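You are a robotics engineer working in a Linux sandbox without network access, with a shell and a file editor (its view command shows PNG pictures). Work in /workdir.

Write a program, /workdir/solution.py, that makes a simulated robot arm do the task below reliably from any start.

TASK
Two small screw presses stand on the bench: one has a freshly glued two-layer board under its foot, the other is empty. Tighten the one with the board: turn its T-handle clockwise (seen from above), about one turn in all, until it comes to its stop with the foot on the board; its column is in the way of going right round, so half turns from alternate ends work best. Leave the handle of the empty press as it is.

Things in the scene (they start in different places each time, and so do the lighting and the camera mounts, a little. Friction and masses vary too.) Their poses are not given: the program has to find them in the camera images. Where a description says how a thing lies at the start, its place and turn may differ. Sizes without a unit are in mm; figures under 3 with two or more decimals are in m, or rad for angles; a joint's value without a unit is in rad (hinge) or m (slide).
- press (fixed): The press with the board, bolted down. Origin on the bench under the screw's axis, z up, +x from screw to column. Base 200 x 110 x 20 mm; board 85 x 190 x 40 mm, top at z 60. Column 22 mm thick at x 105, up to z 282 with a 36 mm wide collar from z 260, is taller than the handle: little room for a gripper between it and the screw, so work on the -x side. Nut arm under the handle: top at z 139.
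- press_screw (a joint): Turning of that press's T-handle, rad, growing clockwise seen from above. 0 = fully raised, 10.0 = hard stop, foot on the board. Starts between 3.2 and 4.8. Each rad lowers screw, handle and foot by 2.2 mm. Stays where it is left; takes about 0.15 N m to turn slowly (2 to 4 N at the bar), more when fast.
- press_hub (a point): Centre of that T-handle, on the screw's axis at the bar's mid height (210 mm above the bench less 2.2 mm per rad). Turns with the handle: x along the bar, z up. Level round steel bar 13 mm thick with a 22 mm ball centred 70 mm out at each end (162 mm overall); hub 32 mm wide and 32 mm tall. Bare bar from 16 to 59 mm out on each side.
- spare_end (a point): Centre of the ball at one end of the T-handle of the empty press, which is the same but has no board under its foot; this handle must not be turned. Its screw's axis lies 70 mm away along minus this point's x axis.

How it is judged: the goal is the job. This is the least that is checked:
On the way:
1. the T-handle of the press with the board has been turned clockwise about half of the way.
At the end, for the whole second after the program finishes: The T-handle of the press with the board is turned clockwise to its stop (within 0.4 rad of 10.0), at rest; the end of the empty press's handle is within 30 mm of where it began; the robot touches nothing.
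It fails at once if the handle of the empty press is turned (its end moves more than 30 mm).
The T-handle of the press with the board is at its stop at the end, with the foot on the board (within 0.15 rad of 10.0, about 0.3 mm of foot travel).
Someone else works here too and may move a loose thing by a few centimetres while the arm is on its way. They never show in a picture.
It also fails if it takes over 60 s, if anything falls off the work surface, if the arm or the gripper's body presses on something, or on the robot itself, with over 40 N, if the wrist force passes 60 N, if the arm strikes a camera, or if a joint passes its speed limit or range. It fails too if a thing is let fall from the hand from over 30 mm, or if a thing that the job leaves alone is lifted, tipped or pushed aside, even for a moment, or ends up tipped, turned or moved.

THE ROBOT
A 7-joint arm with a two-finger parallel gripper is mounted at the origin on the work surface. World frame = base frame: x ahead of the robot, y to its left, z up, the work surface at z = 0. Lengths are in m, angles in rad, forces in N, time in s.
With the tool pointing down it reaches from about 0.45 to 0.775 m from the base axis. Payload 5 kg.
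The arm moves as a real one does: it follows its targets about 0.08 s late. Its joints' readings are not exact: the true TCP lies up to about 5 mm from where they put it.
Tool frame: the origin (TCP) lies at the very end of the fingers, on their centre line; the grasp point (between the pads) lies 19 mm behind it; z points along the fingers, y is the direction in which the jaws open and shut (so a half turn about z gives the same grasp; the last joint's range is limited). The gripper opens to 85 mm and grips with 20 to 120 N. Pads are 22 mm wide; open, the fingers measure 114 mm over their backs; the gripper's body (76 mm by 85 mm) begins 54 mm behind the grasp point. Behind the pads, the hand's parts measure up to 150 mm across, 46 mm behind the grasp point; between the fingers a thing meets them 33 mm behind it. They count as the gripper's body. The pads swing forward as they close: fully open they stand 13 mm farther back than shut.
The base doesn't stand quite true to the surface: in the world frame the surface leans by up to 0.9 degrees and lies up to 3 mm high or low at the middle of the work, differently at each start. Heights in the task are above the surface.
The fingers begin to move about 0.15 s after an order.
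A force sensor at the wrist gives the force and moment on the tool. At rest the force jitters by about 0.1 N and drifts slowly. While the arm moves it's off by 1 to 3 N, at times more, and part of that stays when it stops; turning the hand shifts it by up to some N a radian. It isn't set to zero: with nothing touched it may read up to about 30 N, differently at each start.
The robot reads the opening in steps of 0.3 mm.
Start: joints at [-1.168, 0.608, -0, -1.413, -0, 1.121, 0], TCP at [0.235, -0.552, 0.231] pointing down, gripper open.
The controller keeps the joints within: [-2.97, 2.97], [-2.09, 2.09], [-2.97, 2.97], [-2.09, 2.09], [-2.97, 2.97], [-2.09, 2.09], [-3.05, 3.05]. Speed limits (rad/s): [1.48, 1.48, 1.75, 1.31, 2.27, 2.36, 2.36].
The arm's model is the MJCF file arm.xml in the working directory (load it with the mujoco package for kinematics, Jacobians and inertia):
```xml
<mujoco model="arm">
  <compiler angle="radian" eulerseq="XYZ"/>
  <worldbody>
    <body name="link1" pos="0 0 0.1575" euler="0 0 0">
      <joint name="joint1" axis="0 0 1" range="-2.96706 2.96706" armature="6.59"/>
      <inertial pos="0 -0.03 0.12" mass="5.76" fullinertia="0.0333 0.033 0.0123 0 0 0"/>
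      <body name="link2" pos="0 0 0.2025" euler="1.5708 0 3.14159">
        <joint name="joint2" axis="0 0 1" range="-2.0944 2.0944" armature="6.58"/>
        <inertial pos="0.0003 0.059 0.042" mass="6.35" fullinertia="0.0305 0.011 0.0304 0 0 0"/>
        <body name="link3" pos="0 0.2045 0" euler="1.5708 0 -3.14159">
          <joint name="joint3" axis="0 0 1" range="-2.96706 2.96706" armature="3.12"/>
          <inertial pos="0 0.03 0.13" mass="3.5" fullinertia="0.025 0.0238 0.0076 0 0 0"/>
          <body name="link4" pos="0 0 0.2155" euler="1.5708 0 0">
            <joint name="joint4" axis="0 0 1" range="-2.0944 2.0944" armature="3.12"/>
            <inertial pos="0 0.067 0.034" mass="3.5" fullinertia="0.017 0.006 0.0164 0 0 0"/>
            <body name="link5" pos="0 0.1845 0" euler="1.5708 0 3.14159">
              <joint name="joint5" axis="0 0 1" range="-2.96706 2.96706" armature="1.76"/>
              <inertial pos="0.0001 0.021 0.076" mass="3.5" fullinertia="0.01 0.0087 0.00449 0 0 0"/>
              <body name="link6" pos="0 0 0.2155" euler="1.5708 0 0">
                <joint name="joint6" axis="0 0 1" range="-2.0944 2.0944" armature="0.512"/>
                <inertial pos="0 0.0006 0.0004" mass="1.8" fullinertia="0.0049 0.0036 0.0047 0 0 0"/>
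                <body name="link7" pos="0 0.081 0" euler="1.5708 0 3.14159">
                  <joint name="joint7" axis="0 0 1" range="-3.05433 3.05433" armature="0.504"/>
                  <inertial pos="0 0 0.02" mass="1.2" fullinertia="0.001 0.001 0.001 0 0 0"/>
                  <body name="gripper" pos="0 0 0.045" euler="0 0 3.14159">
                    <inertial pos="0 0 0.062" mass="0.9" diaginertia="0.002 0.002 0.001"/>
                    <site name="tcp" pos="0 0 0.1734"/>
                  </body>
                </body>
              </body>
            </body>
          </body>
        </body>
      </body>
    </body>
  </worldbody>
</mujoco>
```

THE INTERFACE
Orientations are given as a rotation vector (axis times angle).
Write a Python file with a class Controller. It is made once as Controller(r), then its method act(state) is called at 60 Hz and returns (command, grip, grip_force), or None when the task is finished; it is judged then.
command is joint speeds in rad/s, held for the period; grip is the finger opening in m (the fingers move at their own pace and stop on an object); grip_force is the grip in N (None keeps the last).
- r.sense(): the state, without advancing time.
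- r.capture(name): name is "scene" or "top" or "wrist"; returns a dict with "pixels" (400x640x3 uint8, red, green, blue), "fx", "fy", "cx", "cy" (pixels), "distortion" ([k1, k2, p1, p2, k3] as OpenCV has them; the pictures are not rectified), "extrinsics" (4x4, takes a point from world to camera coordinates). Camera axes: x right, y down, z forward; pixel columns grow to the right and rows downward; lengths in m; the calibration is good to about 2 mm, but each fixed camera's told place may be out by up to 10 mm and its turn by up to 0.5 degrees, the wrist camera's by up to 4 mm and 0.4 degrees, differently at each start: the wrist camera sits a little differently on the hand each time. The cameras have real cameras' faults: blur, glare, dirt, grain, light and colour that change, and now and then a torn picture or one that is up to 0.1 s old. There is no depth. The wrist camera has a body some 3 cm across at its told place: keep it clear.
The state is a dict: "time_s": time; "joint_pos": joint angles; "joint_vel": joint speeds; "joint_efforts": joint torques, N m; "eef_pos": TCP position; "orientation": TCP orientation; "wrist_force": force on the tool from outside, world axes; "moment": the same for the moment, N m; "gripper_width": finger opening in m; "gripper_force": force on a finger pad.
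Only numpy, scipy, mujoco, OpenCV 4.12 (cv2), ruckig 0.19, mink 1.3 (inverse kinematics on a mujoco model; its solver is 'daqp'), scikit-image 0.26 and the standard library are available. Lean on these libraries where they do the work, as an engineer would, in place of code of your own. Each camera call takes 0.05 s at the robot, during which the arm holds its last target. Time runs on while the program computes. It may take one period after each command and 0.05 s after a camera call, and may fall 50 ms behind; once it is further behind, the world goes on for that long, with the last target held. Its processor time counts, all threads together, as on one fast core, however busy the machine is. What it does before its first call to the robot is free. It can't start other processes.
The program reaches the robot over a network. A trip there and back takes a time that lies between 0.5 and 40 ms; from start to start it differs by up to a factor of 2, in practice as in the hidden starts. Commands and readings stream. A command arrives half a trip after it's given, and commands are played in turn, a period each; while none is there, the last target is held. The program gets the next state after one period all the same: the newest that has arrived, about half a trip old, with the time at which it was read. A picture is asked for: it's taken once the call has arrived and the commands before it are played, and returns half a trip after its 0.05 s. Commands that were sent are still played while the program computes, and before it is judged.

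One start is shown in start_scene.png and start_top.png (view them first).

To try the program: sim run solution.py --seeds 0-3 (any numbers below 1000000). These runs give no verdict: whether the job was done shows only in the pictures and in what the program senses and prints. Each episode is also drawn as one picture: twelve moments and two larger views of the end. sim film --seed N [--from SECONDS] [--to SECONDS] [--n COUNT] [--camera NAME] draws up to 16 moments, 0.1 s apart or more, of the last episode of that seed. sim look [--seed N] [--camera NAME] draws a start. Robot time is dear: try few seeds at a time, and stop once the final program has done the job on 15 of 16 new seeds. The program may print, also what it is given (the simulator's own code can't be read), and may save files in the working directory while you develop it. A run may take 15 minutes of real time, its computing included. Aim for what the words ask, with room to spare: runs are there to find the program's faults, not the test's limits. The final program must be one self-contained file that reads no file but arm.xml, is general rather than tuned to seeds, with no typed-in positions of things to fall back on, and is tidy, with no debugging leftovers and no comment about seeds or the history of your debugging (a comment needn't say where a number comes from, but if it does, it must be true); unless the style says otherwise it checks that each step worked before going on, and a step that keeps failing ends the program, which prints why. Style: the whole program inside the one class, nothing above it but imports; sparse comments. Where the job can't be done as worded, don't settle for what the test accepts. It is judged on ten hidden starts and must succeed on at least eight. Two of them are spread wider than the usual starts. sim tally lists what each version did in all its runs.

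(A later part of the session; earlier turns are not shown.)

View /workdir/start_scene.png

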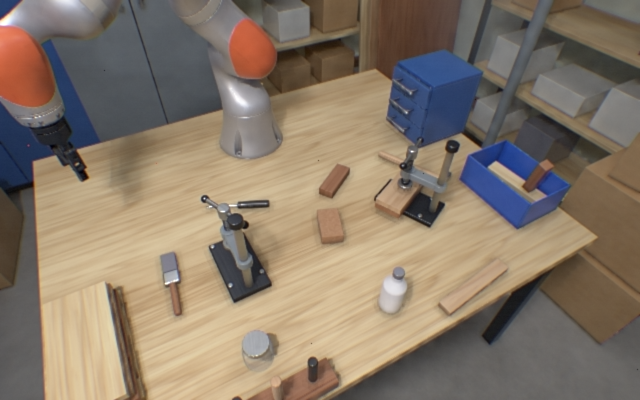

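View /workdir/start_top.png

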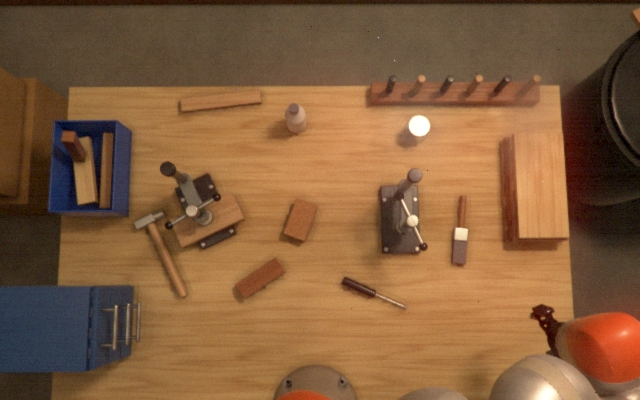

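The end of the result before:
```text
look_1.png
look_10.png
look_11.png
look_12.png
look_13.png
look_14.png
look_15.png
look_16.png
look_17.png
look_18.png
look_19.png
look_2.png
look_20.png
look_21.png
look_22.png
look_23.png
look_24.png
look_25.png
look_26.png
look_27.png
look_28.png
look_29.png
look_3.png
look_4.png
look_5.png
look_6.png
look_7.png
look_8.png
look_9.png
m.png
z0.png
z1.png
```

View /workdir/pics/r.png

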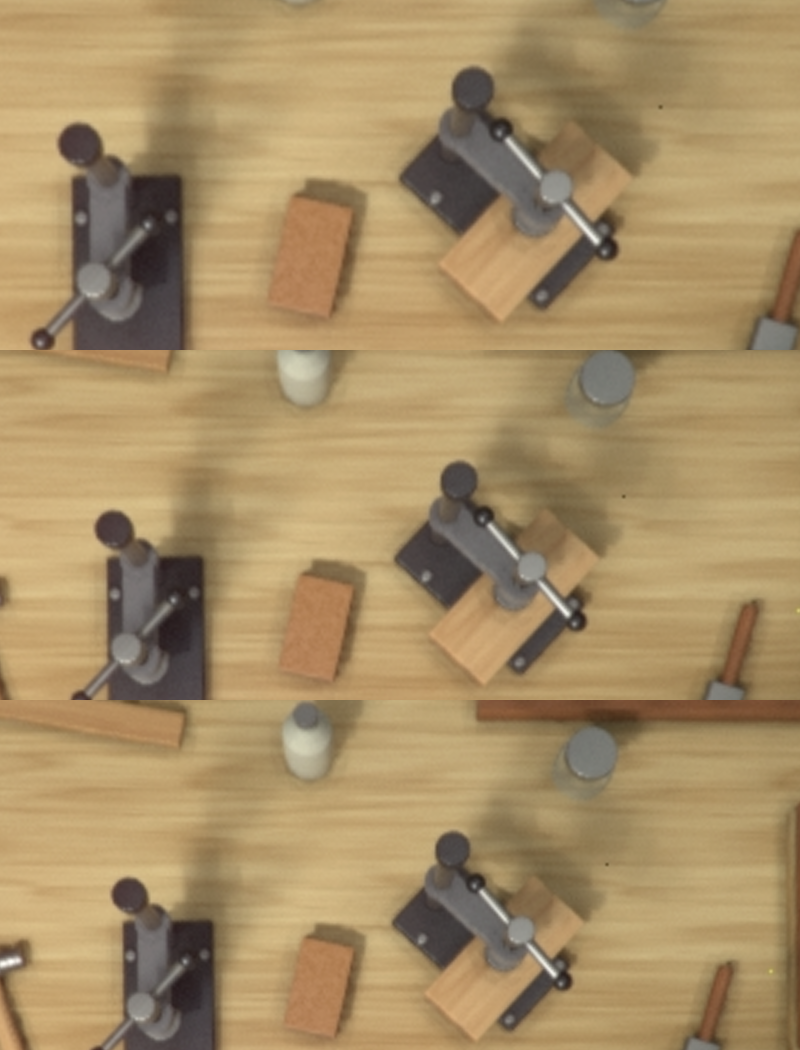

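```bash
cd /workdir; cat > solution.py <<'E'
import cv2
import mink
import mujoco
import numpy as np
import ruckig
from scipy import ndimage
from scipy.spatial.transform import Rotation


class Controller:
    """Finds the press with the board and pushes its T-handle round with the shut fingers.

    A pose is (x, y, z, yaw) of a press. Angles about the screw run clockwise from its +x.
    """

    DT = 1 / 60
    JOINT_SPEED = 0.7 * np.array([1.48, 1.48, 1.75, 1.31, 2.27, 2.36, 2.36])
    JOINT_RANGE = np.array([2.97, 2.09, 2.97, 2.09, 2.97, 2.09, 3.05])
    TRAVEL_Z = 0.35

    class Failure(Exception):
        pass

    def __init__(self, r):
        cv2.setNumThreads(1)
        self.r = r
        self.model = mujoco.MjModel.from_xml_path("arm.xml")
        self.arm = mink.Configuration(self.model)
        self.tool_task = mink.FrameTask("tcp", "site", position_cost=1.0, orientation_cost=0.5)
        self.elbow_task = mink.PostureTask(self.model, cost=[0, 0, 0.05, 0, 0, 0, 0])
        self.elbow_task.set_target(np.zeros(7))
        self.limits = [mink.ConfigurationLimit(self.model)]
        self.state = r.sense()
        self.q = np.array(self.state["joint_pos"], float)
        self.job = self.run()

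    def act(self, state):
        self.state = state
        try:
            target = next(self.job)
        except StopIteration:
            return None
        except self.Failure as why:
            print(f"Giving up: {why}")
            return None
        speed = (target - self.q) / self.DT
        speed /= max(1.0, np.max(np.abs(speed) / self.JOINT_SPEED) / 1.2)
        self.q = self.q + speed * self.DT
        return speed, 0.0, 60.0

    # Motion

    @staticmethod
    def hand(yaw, tilt=0.0):
        return Rotation.from_euler("ZYX", [yaw, -tilt, np.pi]).as_matrix()

    def tool(self):
        self.arm.update(self.q)
        frame = self.arm.get_transform_frame_to_world("tcp", "site")
        return frame.translation(), frame.rotation().as_matrix()

    def solve(self, pos, rot, steps=3):
        self.arm.update(self.q)
        self.tool_task.set_target(mink.SE3.from_rotation_and_translation(mink.SO3.from_matrix(rot), pos))
        for _ in range(steps):
            step = mink.solve_ik(self.arm, [self.tool_task, self.elbow_task], 1.0, "daqp", 1e-5, limits=self.limits)
            self.arm.integrate_inplace(step / max(1.0, np.abs(step).max() / 0.2), 1.0)
        if np.linalg.norm(self.tool_task.compute_error(self.arm)) > 0.003:
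            raise self.Failure(f"the point {np.round(pos, 3)} is out of reach")
        return self.arm.q

    def profile(self, start, goal, speed, accel):
        n = len(start)
        plan, path = ruckig.InputParameter(n), ruckig.Trajectory(n)
        plan.current_position, plan.target_position = list(start), list(goal)
        plan.max_velocity = list(speed * np.ones(n))
        plan.max_acceleration = list(accel * np.ones(n))
        plan.max_jerk = list(8 * accel * np.ones(n))
        plan.synchronization = ruckig.Synchronization.Phase
        ruckig.Ruckig(n).calculate(plan, path)
        for t in np.arange(self.DT, path.duration + self.DT, self.DT):
            yield np.array(path.at_time(min(t, path.duration))[0])

    def hold(self, seconds):
        for _ in range(round(seconds / self.DT)):
            yield self.q

    def swing(self, pos, rot):
        yield from self.profile(self.q, self.solve(pos, rot, 40), self.JOINT_SPEED, 2.5)

    def line(self, goal, speed=0.25):
        start, rot = self.tool()
        length = np.linalg.norm(goal - start) + 1e-9
        for s in self.profile([0.0], [length], speed, 0.8):
            yield self.solve(start + (goal - start) * s / length, rot)

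    # Vision

    @staticmethod
    def place(pose, points):
        return Rotation.from_rotvec([0, 0, pose[3]]).apply(points) + pose[:3]

    @staticmethod
    def project(shot, points):
        ext = np.asarray(shot["extrinsics"])
        cam = points @ ext[:3, :3].T + ext[:3, 3]
        x, y = (np.clip(cam[..., i] / np.maximum(cam[..., 2], 0.01), -1.2, 1.2) for i in (0, 1))
        k1, k2, p1, p2, k3 = shot["distortion"]
        rr = x * x + y * y
        radial = 1 + rr * (k1 + rr * (k2 + rr * k3))
        u = x * radial + 2 * p1 * x * y + p2 * (rr + 2 * x * x)
        v = y * radial + 2 * p2 * x * y + p1 * (rr + 2 * y * y)
        return np.stack([shot["fx"] * u + shot["cx"], shot["fy"] * v + shot["cy"]], -1)

    @staticmethod
    def sample(image, pixels):
        return cv2.remap(image, pixels.astype(np.float32), None, cv2.INTER_LINEAR, borderMode=cv2.BORDER_REPLICATE)

    def photo(self, camera):
        shots = [dict(self.r.capture(camera)) for _ in range(3)]
        shot = shots[-1]
        # The median drops a torn picture.
        shot["pixels"] = np.median([s["pixels"] for s in shots], axis=0).astype(np.float32)
        # Metal: 1 where the wood's yellow is missing, 0 on wood.
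        rgb = cv2.GaussianBlur(shot["pixels"], (0, 0), 1.0)
        yellow = 0.7 * rgb[..., 0] + 0.3 * rgb[..., 1] - rgb[..., 2]
        wood = ndimage.percentile_filter(yellow[::10, ::10], 70, size=25 if camera == "wrist" else 11)
        wood = cv2.resize(cv2.blur(wood, (3, 3)), yellow.shape[::-1])
        shot["metal"] = np.clip(1 - yellow / np.maximum(wood, 10), 0, 1)
        return shot

    @staticmethod
    def grid(xs, ys, z):
        return np.array([(x, y, z) for x in xs for y in ys], float) / 1000

    def match(self, shot, xs, ys, yaws):
        """How much each (yaw, x, y) looks like a press: metal on its parts and wood around them."""
        across = (-45, -22, 0, 22, 45)
        ring = np.arange(8) * np.pi / 4
        parts = [
            (0.45, self.grid((60, 87, 115), across, 20)),
            (0.15, self.grid((-66,), across, 20)),
            (0.15, self.grid((0, 25, 50, 75, 105), (-8, 8), 139)),
            (0.10, self.grid((-7, 7), (-7, 7), 210)),
            (0.15, self.grid((97, 113), (-8, 8), 282)),
            (-0.45, self.grid((-66, 65, 90, 115), (-67, 67), 20)),
            (-0.40, self.grid((-88, 138), across, 20)),
            (-0.15, np.c_[0.105 + 0.03 * np.cos(ring), 0.03 * np.sin(ring), np.full(8, 0.282)]),
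        ]
        cell = xs[1] - xs[0]
        pad = int(0.16 / cell)
        gx, gy = np.meshgrid(*(a[0] + cell * np.arange(-pad, len(a) + pad) for a in (xs, ys)), indexing="ij")
        score = np.zeros((len(yaws), len(xs), len(ys)), np.float32)
        for weight, points in parts:
            plane = np.dstack([gx, gy, np.full_like(gx, points[0, 2])])
            layer = self.sample(shot["metal"], self.project(shot, plane)) * (weight / len(points))
            for k, yaw in enumerate(yaws):
                for i, j in np.rint(self.place([0, 0, 0, yaw], points)[:, :2] / cell).astype(int) + pad:
                    score[k] += layer[i:i + len(xs), j:j + len(ys)]
        return score

    def bareness(self, shot, pose):
        """Near 1 if the base shows under the screw, near 0 if a board hides it."""
        points = self.place(pose, self.grid((-20, -10, 0, 10, 20), (-42, -34, 34, 42), 20))
        return np.percentile(self.sample(shot["metal"], self.project(shot, points)[None]), 30)

    def find_presses(self):
        """Rough poses of both presses from the fixed cameras, the likelier one to hold the board first."""
        shots = [self.photo("top"), self.photo("scene")]
        xs, ys = np.arange(0.25, 0.9, 0.005), np.arange(-0.6, 0.6, 0.005)
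        yaws = np.radians(np.arange(-105, 106, 7))
        scores = [self.match(shot, xs, ys, yaws) for shot in shots]
        # The two cameras may disagree by a centimetre or two.
        score = scores[0] + 0.6 * ndimage.maximum_filter(scores[1], (1, 7, 7))
        gx, gy = np.meshgrid(xs, ys, indexing="ij")
        score[:, np.abs(np.hypot(gx, gy) - 0.63) > 0.23] = -1
        poses = []
        for _ in range(2):
            k, i, j = np.unravel_index(score.argmax(), score.shape)
            poses.append(np.array([xs[i], ys[j], 0.0, yaws[k]]))
            score[:, np.hypot(gx - xs[i], gy - ys[j]) < 0.17] = -1
        return sorted(poses, key=lambda pose: sum(self.bareness(shot, pose) for shot in shots))
E
cat > dev/tc.py <<'E'
import sys,pickle,glob,cv2,numpy as np,time
sys.path.insert(0,'.')
from solution import Controller as C
d=pickle.load(open(sorted(glob.glob('data/cap*'))[1],'rb'))
class R:
    def sense(s): return d['state']
    def capture(s,n): return dict(d[n][0],pixels=cv2.imread(f'pics/look_{(6 if n=="top" else 18)+s.k}.png')[...,::-1])
r=R(); c=C(r); out=[]
for k in range(12):
    r.k=k; t=time.time(); P=c.find_presses(); t=time.time()-t
    s=c.photo('top'); s2=c.photo('scene')
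    print(k,t,[(p.round(2),c.bareness(s,p).round(2),c.bareness(s2,p).round(2)) for p in P])
    im=cv2.cvtColor((s['metal']*255).astype('u1'),cv2.COLOR_GRAY2BGR)
    for p,col in zip(P,[(0,255,0),(0,0,255)]):
        uv=c.project(s,c.place(p,np.array([[-.075,-.055,.02],[.125,-.055,.02],[.125,.055,.02],[-.075,.055,.02]])))
        cv2.polylines(im,[uv.astype('i4')],True,col)
    out.append(im[60:340,100:540])
cv2.imwrite('pics/m.png',np.vstack([np.hstack(out[i:i+3]) for i in range(0,12,3)]))
E
python dev/tc.py
```

View /workdir/pics/m.png

```text
Traceback (most recent call last):
  File "/workdir/dev/tc.py", line 8, in <module>
    r=R(); c=C(r); out=[]
             ~^^^
  File "/workdir/solution.py", line 35, in __init__
    self.job = self.run()
               ^^^^^^^^
AttributeError: 'Controller' object has no attribute 'run'
```

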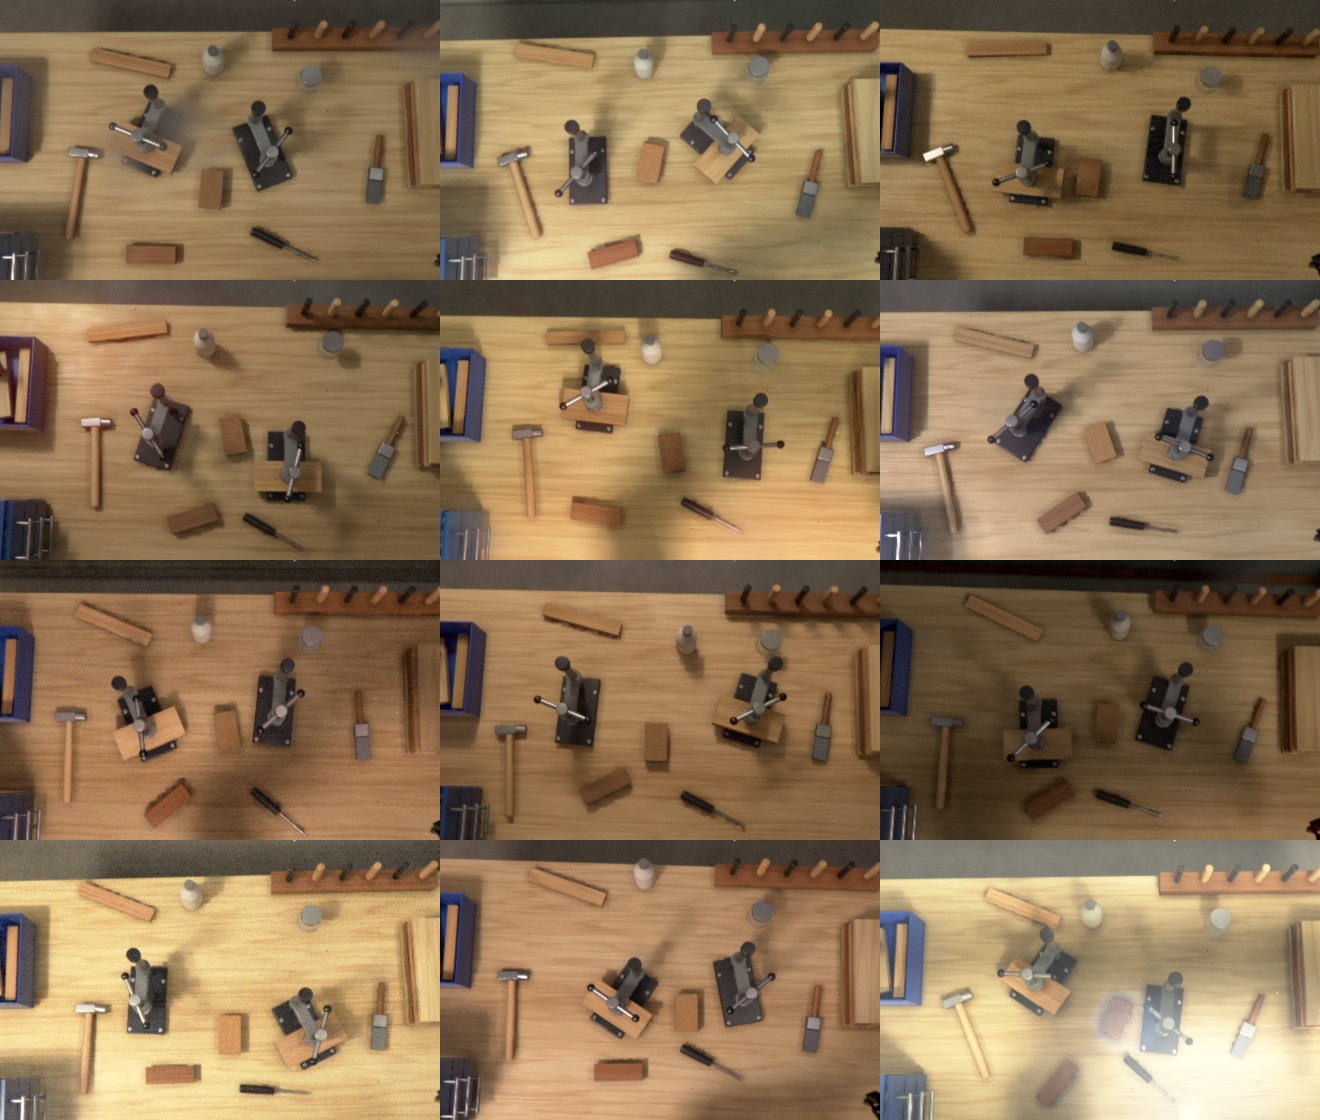

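```bash
cd /workdir; cat >> solution.py <<'E'

    # The job

    def run(self):
        yield self.q
E
python dev/tc.py
cp solution.py dev/g.py; cat >> dev/g.py <<'E'
        import pickle,time
        d={n:self.photo(n) for n in('top','scene')}
        poses=self.find_presses(); print(np.round(poses,3),self.r.sense()['time_s']); d['poses']=poses; d['w']=[]
        pos,rot=self.tool()
        yield from self.line(np.r_[pos[:2],self.TRAVEL_Z])
        p=poses[0]
        for pt,yaw,tilt in [((0.0,0,0.39),0,0.05),((0.02,0.01,0.37),-np.pi/2,0.05),((0.02,-0.01,0.37),np.pi/2,0.05)]:
            yield from self.swing(self.place(p,np.array(pt)),self.hand(p[3]+yaw,tilt))
            yield from self.hold(0.3)
            d['w'].append(self.photo('wrist')); print(self.state['time_s'],self.q.round(2),self.state['gripper_width'])
        pickle.dump(d,open('data/g_%d.pkl'%(time.time()*1000),'wb'))
E
```

View /workdir/pics/m.png

```text
0 0.3579425811767578 [(array([ 0.6 ,  0.21,  0.  , -0.37]), np.float32(0.3), np.float32(0.18)), (array([ 0.55, -0.12,  0.  ,  0.37]), np.float32(0.87), np.float32(0.97))]
1 0.28128862380981445 [(array([ 0.58, -0.18,  0.  ,  0.86]), np.float32(0.0), np.float32(0.3)), (array([0.5 , 0.22, 0.  , 0.  ]), np.float32(0.89), np.float32(0.99))]
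2 0.2746434211730957 [(array([ 0.5 ,  0.21,  0.  , -0.12]), np.float32(0.31), np.float32(0.11)), (array([ 0.56, -0.17,  0.  , -0.24]), np.float32(0.8), np.float32(0.9))]
3 0.32296037673950195 [(array([ 0.45, -0.16,  0.  , -0.12]), np.float32(0.0), np.float32(0.31)), (array([ 0.55,  0.19,  0.  , -0.24]), np.float32(0.78), np.float32(0.47))]
4 0.326801061630249 [(array([ 0.66,  0.2 ,  0.  , -0.12]), np.float32(0.01), np.float32(0.0)), (array([ 0.51, -0.23,  0.  , -0.12]), np.float32(0.75), np.float32(1.0))]
5 0.3251945972442627 [(array([ 0.51, -0.2 ,  0.  , -0.37]), np.float32(0.02), np.float32(0.25)), (array([ 0.59,  0.23,  0.  , -0.61]), np.float32(1.0), np.float32(0.74))]
6 0.3348701000213623 [(array([0.52, 0.21, 0.  , 0.37]), np.float32(0.0), np.float32(0.0)), (array([ 0.56, -0.15,  0.  , -0.12]), np.float32(0.84), np.float32(0.37))]
7 0.36338353157043457 [(array([ 0.56, -0.24,  0.  , -0.24]), np.float32(0.24), np.float32(0.18)), (array([ 0.56,  0.26,  0.  , -0.12]), np.float32(0.82), np.float32(0.15))]
8 0.35080885887145996 [(array([0.5 , 0.19, 0.  , 0.  ]), np.float32(0.0), np.float32(0.0)), (array([ 0.55, -0.16,  0.  , -0.37]), np.float32(0.87), np.float32(1.0))]
9 0.33231019973754883 [(array([ 0.44, -0.25,  0.  ,  0.49]), np.float32(0.04), np.float32(0.28)), (array([ 0.54,  0.22,  0.  , -0.12]), np.float32(0.76), np.float32(0.88))]
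10 0.3441598415374756 [(array([ 0.53,  0.13,  0.  , -0.61]), np.float32(0.09), np.float32(0.61)), (array([ 0.55, -0.23,  0.  ,  0.24]), np.float32(0.83), np.float32(0.82))]
11 0.32015228271484375 [(array([ 0.6 ,  0.19,  0.  , -0.61]), np.float32(0.0), np.float32(0.0)), (array([ 0.47, -0.15,  0.  , -0.24]), np.float32(0.93), np.float32(1.0))]
```

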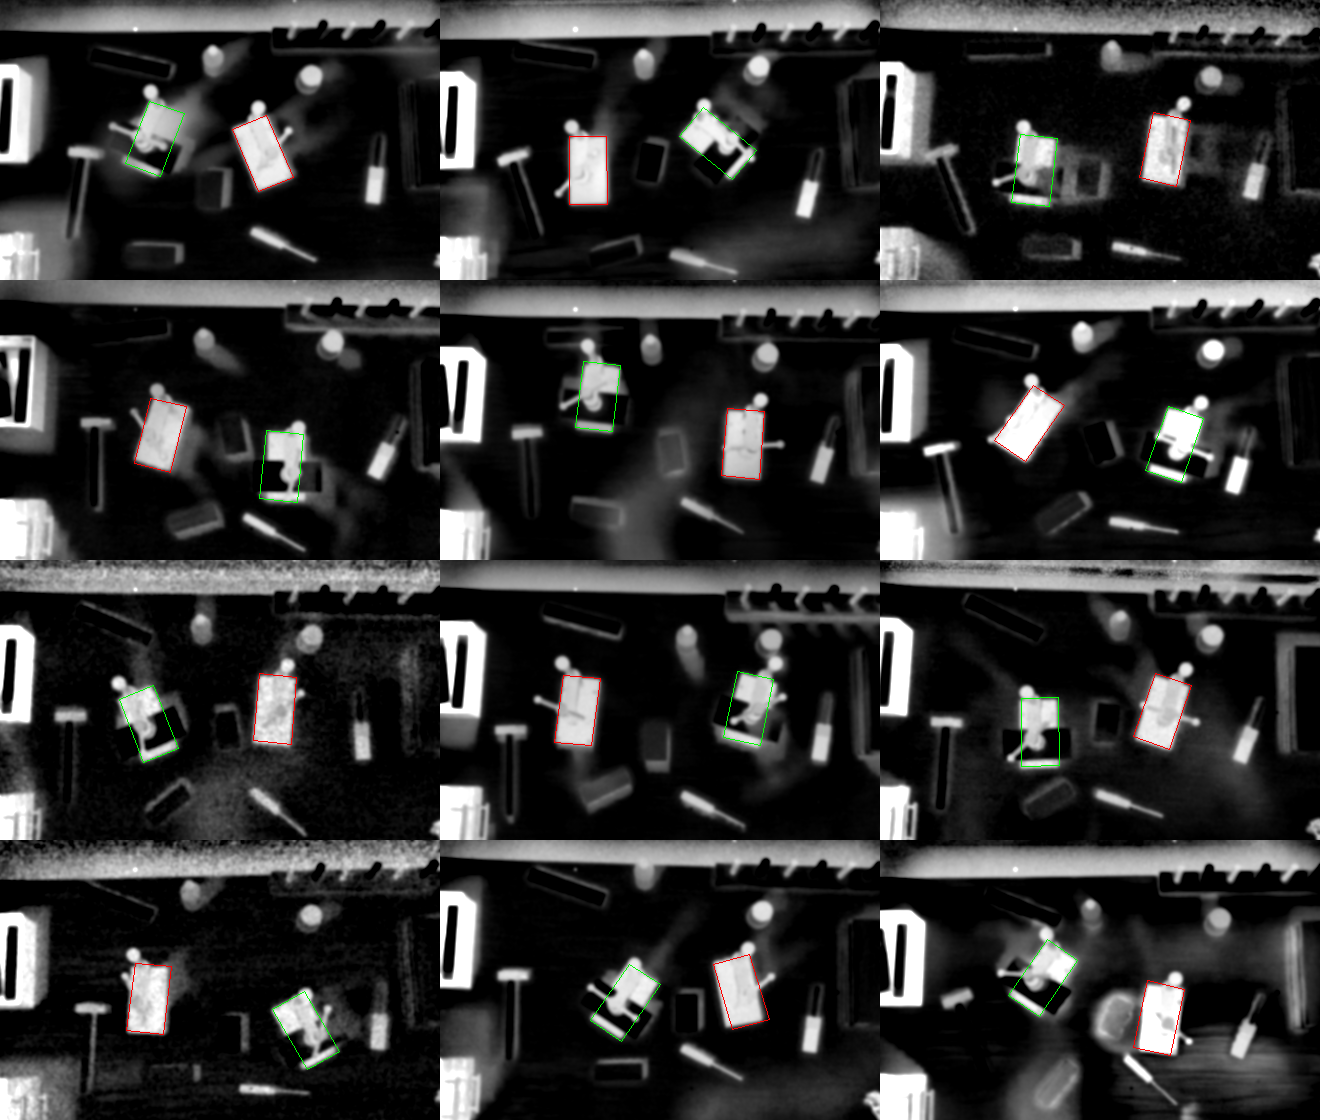

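```bash
cd /workdir; sim run dev/g.py --seeds 0-3; cat > dev/v.py <<'E'
import cv2,numpy as np,pickle,glob
rows=[]
for f in sorted(glob.glob('data/g_*')):
    d=pickle.load(open(f,'rb')); rows.append(np.hstack([s['pixels'][...,::-1] for s in d['w']]))
cv2.imwrite('pics/m.png',np.vstack(rows).astype('u1'))
E
python dev/v.py
```

View /workdir/pics/m.png

```text
seed 0: ran (7.66 s, 0.07 s of it while the program computed)
  peaks (forces smoothed over 0.04 s; joint_speed as a share of its limit): {'wrist_N': 3.27, 'joint_speed': 0.7}
  printed:
    [[ 0.6    0.19   0.    -0.367]
     [ 0.555 -0.145  0.     0.367]] 0.775
    3.975 [ 0.32  0.55 -0.   -1.1  -0.03  1.46  0.69] 0.0
    6.1833 [ 0.32  0.67 -0.   -0.95 -0.04  1.55  2.26] 0.0
    Giving up: the point [0.615 0.173 0.37 ] is out of reach
seed 1: ran (10.47 s, 0.12 s of it while the program computed)
  peaks (forces smoothed over 0.04 s; joint_speed as a share of its limit): {'wrist_N': 3.19, 'joint_speed': 0.7}
  printed:
    [[ 0.58  -0.18   0.     0.855]
     [ 0.5    0.22   0.     0.   ]] 0.8
    3.5333 [-0.32  0.51  0.   -1.16  0.05  1.46 -1.18] 0.0
    5.8083 [-0.25  0.49  0.   -1.23 -0.02  1.37  0.47] 0.0
    9.0 [-0.29  0.61  0.   -1.05  0.02  1.53 -2.72] 0.0
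seed 2: ran (7.71 s, 0.08 s of it while the program computed)
  peaks (forces smoothed over 0.04 s; joint_speed as a share of its limit): {'wrist_N': 3.19, 'joint_speed': 0.7}
  printed:
    [[ 0.505  0.19   0.    -0.122]
     [ 0.57  -0.205  0.    -0.122]] 0.775
    4.025 [ 0.37  0.32  0.   -1.42 -0.02  1.35  0.5 ] 0.0
    6.2417 [ 0.38  0.43 -0.   -1.32 -0.04  1.41  2.08] 0.0
    Giving up: the point [0.524 0.178 0.37 ] is out of reach
seed 3: ran (10.37 s, 0.16 s of it while the program computed)
  peaks (forces smoothed over 0.04 s; joint_speed as a share of its limit): {'wrist_N': 3.26, 'joint_speed': 0.7}
  printed:
    [[ 0.435 -0.18   0.     0.   ]
     [ 0.525  0.19   0.    -0.244]] 0.8667
    3.3667 [-0.4   0.16 -0.   -1.63  0.02  1.31 -0.41] 0.0
    5.6417 [-0.33  0.22  0.   -1.6  -0.05  1.3   1.26] 0.0
    8.8917 [-0.42  0.27 -0.   -1.55  0.05  1.35 -2.  ] 0.0
seed 0 drawn, picture: /workdir/pics/film_6_0.png
seed 1 drawn, picture: /workdir/pics/film_6_1.png
seed 2 drawn, picture: /workdir/pics/film_6_2.png
seed 3 drawn, picture: /workdir/pics/film_6_3.png
4 run
```

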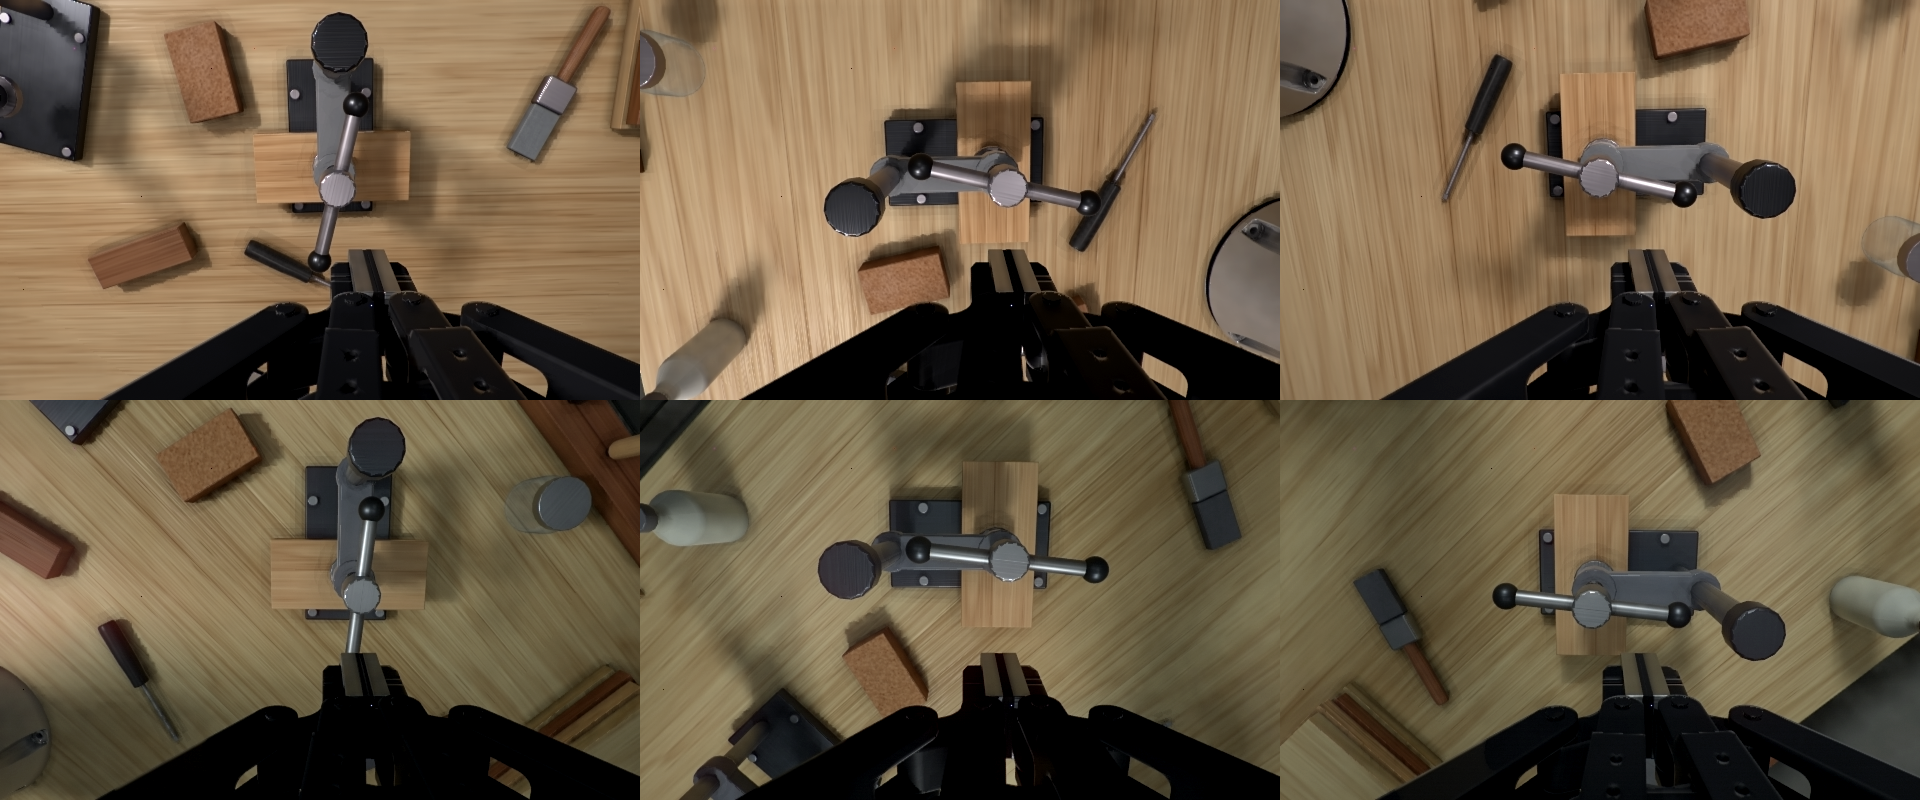

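```bash
cd /workdir; python - <<'E'
s=open('solution.py').read()
s=s[:s.index('    # The job')]
s=s.replace("from scipy import ndimage","from scipy import ndimage, optimize")
s=s.replace('''    JOINT_RANGE = np.array([2.97, 2.09, 2.97, 2.09, 2.97, 2.09, 3.05])
    TRAVEL_Z = 0.35
''','''    TRAVEL_Z = 0.35
    DEADLINE = 50.0

    START, STOP = 4.0, 10.0
    HUB_Z, PITCH = 0.210, 0.0022
    # An end of the bar is taken up no earlier, and pushed no farther, than these: clear of the column.
    FIRST_ANGLE, LAST_ANGLE = np.radians(110), np.radians(310)
    RADIUS = 0.050
    DEPTH = 0.014
    GAP = 0.012
    TURN_SPEED, CREEP_SPEED, CREEP_ZONE = 0.7, 0.15, 0.3
    BUMP_FORCE, JAM_FORCE, STOP_FORCE = 10.0, 18.0, 12.0
''')
s=s.replace("orientation_cost=0.5","orientation_cost=0.03").replace("cost=[0, 0, 0.05,","cost=[0, 0, 0.01,").replace("mink.ConfigurationLimit(self.model)","mink.ConfigurationLimit(self.model, min_distance_from_limits=0.04)")
s=s.replace('''"daqp", 1e-5,''','''"daqp", 1e-6,''')
s=s.replace('''        if np.linalg.norm(self.tool_task.compute_error(self.arm)) > 0.003:
''','''        error = self.tool_task.compute_error(self.arm)
        if np.linalg.norm(error[:3]) > 0.003 or np.linalg.norm(error[3:]) > 0.2:
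''')
s=s.replace('''    def line(self, goal, speed=0.25):
        start, rot = self.tool()
        length = np.linalg.norm(goal - start) + 1e-9
        for s in self.profile([0.0], [length], speed, 0.8):
            yield self.solve(start + (goal - start) * s / length, rot)
''','''    def line(self, goal, rot, speed=0.25):
        start = self.tool()[0]
        length = np.linalg.norm(goal - start) + 1e-9
        for s in self.profile([0.0], [length], speed, 0.8):
            yield self.solve(start + (goal - start) * s / length, rot)

    def tare(self):
        readings = []
        for target in self.hold(0.3):
            yield target
            readings.append(self.state["wrist_force"])
        self.force_zero = np.mean(readings[-6:], axis=0)

    def guarded(self, motion, limit):
        """Plays a motion; returns True if the wrist force cut it short."""
        over = 0
        for target in motion:
            over = over + 1 if np.linalg.norm(self.state["wrist_force"] - self.force_zero) > limit else 0
            if over == 2:
                return True
            yield target
        return False
''')
s=s.replace("        self.job = self.run()","        self.force_zero = np.zeros(3)\n        self.job = self.run()")
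s+='''    @staticmethod
    def segment(a, b, n):
        """An outline is an array of points and the outline's direction at each."""
        a, b = np.asarray(a, float), np.asarray(b, float)
        return np.stack([np.linspace(a, b, n), np.tile((b - a) / np.linalg.norm(b - a), (n, 1))], axis=1)

    @staticmethod
    def circle(centre, radius, n, normal=(0, 0, 1)):
        a = np.cross(normal, [1, 0, 0])
        b = np.cross(normal, a)
        a, b = a / np.linalg.norm(a), b / np.linalg.norm(b)
        t = np.arange(n)[:, None] * 2 * np.pi / n
        return np.stack([centre + radius * (a * np.cos(t) + b * np.sin(t)), b * np.cos(t) - a * np.sin(t)], axis=1)

    def frame_outline(self):
        parts = [self.circle(np.array([0.105, 0, 0.282]), 0.018, 32)]
        parts += [self.segment((x, -0.05, 0.02), (x, 0.05, 0.02), 16) for x in (-0.075, 0.125)]
        for side in (-1, 1):
            parts.append(self.segment((0.055, side * 0.055, 0.02), (0.12, side * 0.055, 0.02), 14))
            parts.append(self.segment((-0.073, side * 0.055, 0.02), (-0.055, side * 0.055, 0.02), 6))
            parts.append(self.segment((side * 0.0425, -0.09, 0.06), (side * 0.0425, 0.09, 0.06), 16))
        return np.concatenate(parts)

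    def handle_outline(self, shot, pose):
        """The handle as the camera sees it, in the frame of the hub at this pose."""
        eye = Rotation.from_rotvec([0, 0, -pose[3]]).apply(np.linalg.inv(shot["extrinsics"])[:3, 3] - pose[:3])
        rim = np.cross(eye, [1, 0, 0])
        rim *= 0.0065 / np.linalg.norm(rim)
        parts = [self.circle(np.array([0, 0, 0.016]), 0.016, 24)]
        for end in np.array([[1, 0, 0], [-1, 0, 0]]):
            parts.append(self.circle(0.07 * end, 0.011, 20, eye - 0.07 * end))
            parts += [self.segment(0.022 * end + side, 0.056 * end + side, 10) for side in (rim, -rim)]
        return np.concatenate(parts)

    @staticmethod
    def edge_map(shot, blur):
        """Colour structure tensor, scaled so that 1 is a clear edge."""
        image = cv2.GaussianBlur(np.sqrt(shot["pixels"] + 4), (0, 0), blur)
        gx, gy = cv2.Sobel(image, -1, 1, 0), cv2.Sobel(image, -1, 0, 1)
        tensor = np.dstack([np.einsum("ijk,ijk->ij", a, b) for a, b in ((gx, gx), (gx, gy), (gy, gy))])
        return tensor / np.percentile((tensor[..., 0] + tensor[..., 2])[::4, ::4], 92)

    def edge_score(self, shot, edges, outline, pose):
        """How well an outline at this pose lies on the picture's edges, from 0 to 1."""
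        points = np.concatenate([outline[:, 0], outline[:, 0] + 0.001 * outline[:, 1]])
        pixels, ahead = np.split(self.project(shot, self.place(pose, points)), 2)
        dx, dy = ((ahead - pixels) / np.linalg.norm(ahead - pixels, axis=1, keepdims=True)).T
        xx, xy, yy = self.sample(edges, pixels[None])[0].T
        across = xx * dy * dy - 2 * xy * dx * dy + yy * dx * dx
        contrast = np.sqrt(np.maximum(2 * across - xx - yy, 0))
        return np.mean(contrast / (1 + contrast))

    def unhidden(self, shot, outline, pose):
        """The part of an outline that is in the wrist picture and not behind the hand."""
        u, v = self.project(shot, self.place(pose, outline[:, 0])).T
        tip = self.project(shot, self.tool()[0])
        return outline[(v > 3) & (v < tip[1] - 30 + np.clip(np.abs(u - tip[0]) - 50, 0, 45))]

    def fit(self, shot, edge_maps, outline, pose):
        outline = self.unhidden(shot, outline, pose)
        steps = np.diag([0.003, 0.003, 0.005, 0.03])
        for edges in edge_maps:
            best = optimize.minimize(
                lambda p: -self.edge_score(shot, edges, outline, p), pose, method="Nelder-Mead",
                options={"initial_simplex": np.vstack([pose, pose + steps]), "xatol": 3e-4, "fatol": 1e-3})
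            pose, steps = best.x, steps / 2
        return pose, -best.fun

    def read_press(self, shot, rough, screw):
        """The press's pose and its screw's value nearest to the expected one, or None if unsure."""
        span = np.arange(-0.04, 0.041, 0.002)
        yaws = rough[3] + np.arange(-0.3, 0.31, 0.03)
        score = self.match(shot, rough[0] + span, rough[1] + span, yaws)
        k, i, j = np.unravel_index(score.argmax(), score.shape)
        press = np.array([rough[0] + span[i], rough[1] + span[j], rough[2], yaws[k]])
        if self.bareness(shot, press) > 0.6:
            return None
        edge_maps = [self.edge_map(shot, blur) for blur in (3.0, 1.8, 1.0)]
        press, frame_score = self.fit(shot, edge_maps, self.frame_outline(), press)

        def hub_at(value):
            return press + [0, 0, self.HUB_Z - self.PITCH * value, -value]

        values = screw + np.arange(-np.pi / 2, np.pi / 2, 0.04)
        scores = np.array([self.edge_score(shot, edge_maps[1], self.handle_outline(shot, hub_at(v)), hub_at(v))
                           for v in values])
        peaks = np.flatnonzero(scores == ndimage.maximum_filter1d(scores, 9, mode="wrap"))
        starts = [hub_at(values[k]) for k in peaks[np.argsort(-scores[peaks])[:3]]]
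        fits = [self.fit(shot, edge_maps[1:], self.handle_outline(shot, hub), hub) for hub in starts]
        hub, handle_score = max(fits, key=lambda f: f[1])
        screw = press[3] - hub[3]
        offset = (hub - hub_at(screw))[:3]
        print('  read', press.round(4), 'screw %.3f'%screw, 'off', (offset*1000).round(1), 'scores %.2f %.2f'%(score.max(),frame_score), np.round([f[1] for f in fits],2), 'bare %.2f'%self.bareness(shot, press)) #DBG
        if frame_score < 0.3 or handle_score < 0.4 or np.hypot(*offset[:2]) > 0.008 or abs(offset[2]) > 0.012:
            return None
        return press + [offset[0], offset[1], offset[2] / 2, 0], screw

    # The job

    def inspect(self, press, screw):
        """Reads the press with the wrist camera, from up to three viewpoints."""
        hub = self.place(press, [0, 0, 0.2])
        # Over a far press the hand leans back towards the base to stay within reach.
        reach = np.hypot(*hub[:2])
        lean = Rotation.from_rotvec(np.array([hub[1], -hub[0], 0]) / reach * max(0.0, reach - 0.62) * 2.2)
        for view in ((-0.005, -0.045, 0.39), (-0.005, 0.04, 0.40), (-0.015, -0.08, 0.41)):
            pos = hub + lean.apply(self.place(press, view) - hub)
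            yield from self.swing(pos, lean.as_matrix() @ self.hand(press[3], 0.05))
            yield from self.hold(0.3)
            reading = self.read_press(self.photo("wrist"), press, screw)
            if reading:
                return reading
        return None

    def fingertip(self, press, screw, end, gap=0.0):
        """Where the shut fingers stand just behind the bar's end that is at the angle screw + end."""
        angle = screw + end
        clearance = 0.0065 + 0.011 * abs(np.sin(angle)) + 0.0135 * abs(np.cos(angle)) + gap
        angle -= np.arcsin(clearance / self.RADIUS)
        height = self.HUB_Z - self.PITCH * screw - self.DEPTH
        return self.place(press, [self.RADIUS * np.cos(angle), -self.RADIUS * np.sin(angle), height])

    def stroke(self, press, screw):
        """Pushes one end of the bar round the free side. Returns the screw's expected value and if it stopped."""
        end = (screw - self.FIRST_ANGLE) % np.pi + self.FIRST_ANGLE - screw
        goal = min(self.LAST_ANGLE - end, self.STOP + self.CREEP_ZONE + 0.1)
        creep_from = min(goal, self.STOP - self.CREEP_ZONE)
        rot, lift = self.hand(press[3]), np.array([0, 0, 0.05])
        run_up = self.GAP / self.RADIUS
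        reached = screw - run_up

        def arc(to, speed):
            nonlocal reached
            for (reached,) in self.profile([reached], [to], speed, 2.0):
                yield self.solve(self.fingertip(press, reached, end), rot)

        entry = self.fingertip(press, reached, end)
        yield from self.swing(entry + lift, rot)
        yield from self.tare()
        stopped = False
        if not (yield from self.guarded(self.line(entry, rot, 0.05), self.BUMP_FORCE)):
            jammed = False
            if creep_from > reached:
                jammed = yield from self.guarded(arc(creep_from, self.TURN_SPEED), self.JAM_FORCE)
            if goal > creep_from and not jammed:
                stopped = yield from self.guarded(arc(goal, self.CREEP_SPEED), self.STOP_FORCE)
            screw = max(screw, reached)
            yield from arc(reached - run_up, self.TURN_SPEED)
        yield from self.line(self.tool()[0] + lift, rot)
        return screw, stopped

    def run(self):
        pos, rot = self.tool()
        yield from self.line(np.r_[pos[:2], self.TRAVEL_Z], rot)
        reading = None
        for _ in range(2):
            reading = reading or (yield from self.inspect(self.find_presses()[0], self.START))
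        if not reading:
            raise self.Failure("no press with a board was found")
        press, screw = reading

        setbacks = 0
        while setbacks < 3:
            if self.state["time_s"] > self.DEADLINE:
                raise self.Failure("out of time")
            expected, stopped = yield from self.stroke(press, screw)
            reading = yield from self.inspect(press, expected)
            if not reading:
                raise self.Failure("the handle cannot be made out")
            before, (press, screw) = screw, reading
            print(f"Turned from {before:.2f} to {screw:.2f} rad" + (", stop felt" if stopped else ""))
            if stopped and abs(screw - self.STOP) < 0.1:
                return
            setbacks += screw - before < 0.1
        raise self.Failure(f"the handle will not turn past {screw:.2f} rad")
'''
s=s.replace("def fingertip(self, press, screw, end, gap=0.0)","def fingertip(self, press, screw, end)").replace(" * abs(np.cos(angle)) + gap"," * abs(np.cos(angle))")
open('solution.py','w').write(s)
E
cat > dev/tf.py <<'E'
import sys,pickle,glob,cv2,numpy as np,time
sys.path.insert(0,'.')
from solution import Controller as C
d0=pickle.load(open(sorted(glob.glob('data/cap*'))[1],'rb'))
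class R:
    def sense(s): return d0['state']
c=C(R())
T=np.array(d0['wrist'][0]['extrinsics'])@np.r_[d0['state']['eef_pos'],1]
def setshot(s): c.tool=lambda:((np.linalg.inv(s['extrinsics'])@T)[:3],None)
def draw(s,res):
    im=cv2.resize(s['pixels'][...,::-1].astype('u1'),None,fx=2,fy=2)
    if res:
        p,v=res; h=p+[0,0,.21-.0022*v,-v]
        for o,q in((c.frame_outline(),p),(c.handle_outline(s,h),h)):
            for uv in c.project(s,c.place(q,c.unhidden(s,o,q)[:,0])): cv2.circle(im,tuple(np.rint(uv*2+.5).astype(int)),1,(0,255,0),-1)
    return im[:620,320:1060]
if __name__=='__main__':
  rows=[]
  for f in sorted(glob.glob('data/g_*')):
    d=pickle.load(open(f,'rb')); row=[]
    for s in d['w']:
        setshot(s); t=time.time(); res=c.read_press(s,d['poses'][0],4.0); print(res,time.time()-t); row.append(draw(s,res))
    rows.append(np.hstack(row))
  cv2.imwrite('pics/m.png',np.vstack(rows))
E
python dev/tf.py
```

View /workdir/pics/m.png

```text
  read [ 0.4344 -0.1747 -0.0059  0.0169] screw 3.377 off [ 0.7 -1.4 -4.2] scores 0.68 0.48 [0.48 0.33 0.23] bare 0.00
(array([ 0.43510406, -0.17607865, -0.00794865,  0.01686374]), np.float64(3.37706708043015)) 0.3412630558013916
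  read [ 0.4358 -0.1758 -0.0046  0.0314] screw 3.395 off [ 2.2  0.3 -0.3] scores 0.74 0.47 [0.5  0.25 0.26] bare 0.22
(array([ 0.43797777, -0.17549856, -0.0047637 ,  0.03144423]), np.float64(3.395455629924808)) 0.243255615234375
  read [ 0.4338 -0.1766 -0.0023  0.0187] screw 3.385 off [ 1.7 -0.5 -1.1] scores 0.77 0.46 [0.51 0.2  0.23] bare 0.00
(array([ 0.43548927, -0.17710002, -0.00283917,  0.01870203]), np.float64(3.384914006055701)) 0.29783105850219727
  read [ 0.5848 -0.1918  0.0049  0.8179] screw 3.253 off [ 2.3  0.4 -6.1] scores 0.74 0.39 [0.43 0.22 0.19] bare 0.00
(array([ 0.58711016, -0.19139416,  0.001795  ,  0.8179317 ]), np.float64(3.252597450516321)) 0.18985748291015625
  read [ 0.5985 -0.1917 -0.0052  0.9002] screw 3.254 off [-2.5  0.8  1.8] scores 0.82 0.40 [0.41 0.16 0.24] bare 0.18
(array([ 0.59594983, -0.19083539, -0.00435898,  0.90020681]), np.float64(3.2535896168572576)) 0.20530414581298828
  read [ 0.5912 -0.1957 -0.0014  0.818 ] screw 3.214 off [ 1.6 -2.   1.7] scores 0.82 0.43 [0.54 0.29 0.23] bare 0.00
(array([ 5.92781999e-01, -1.97725776e-01, -5.62392627e-04,  8.17956610e-01]), np.float64(3.2142785267709)) 0.2406604290008545
```

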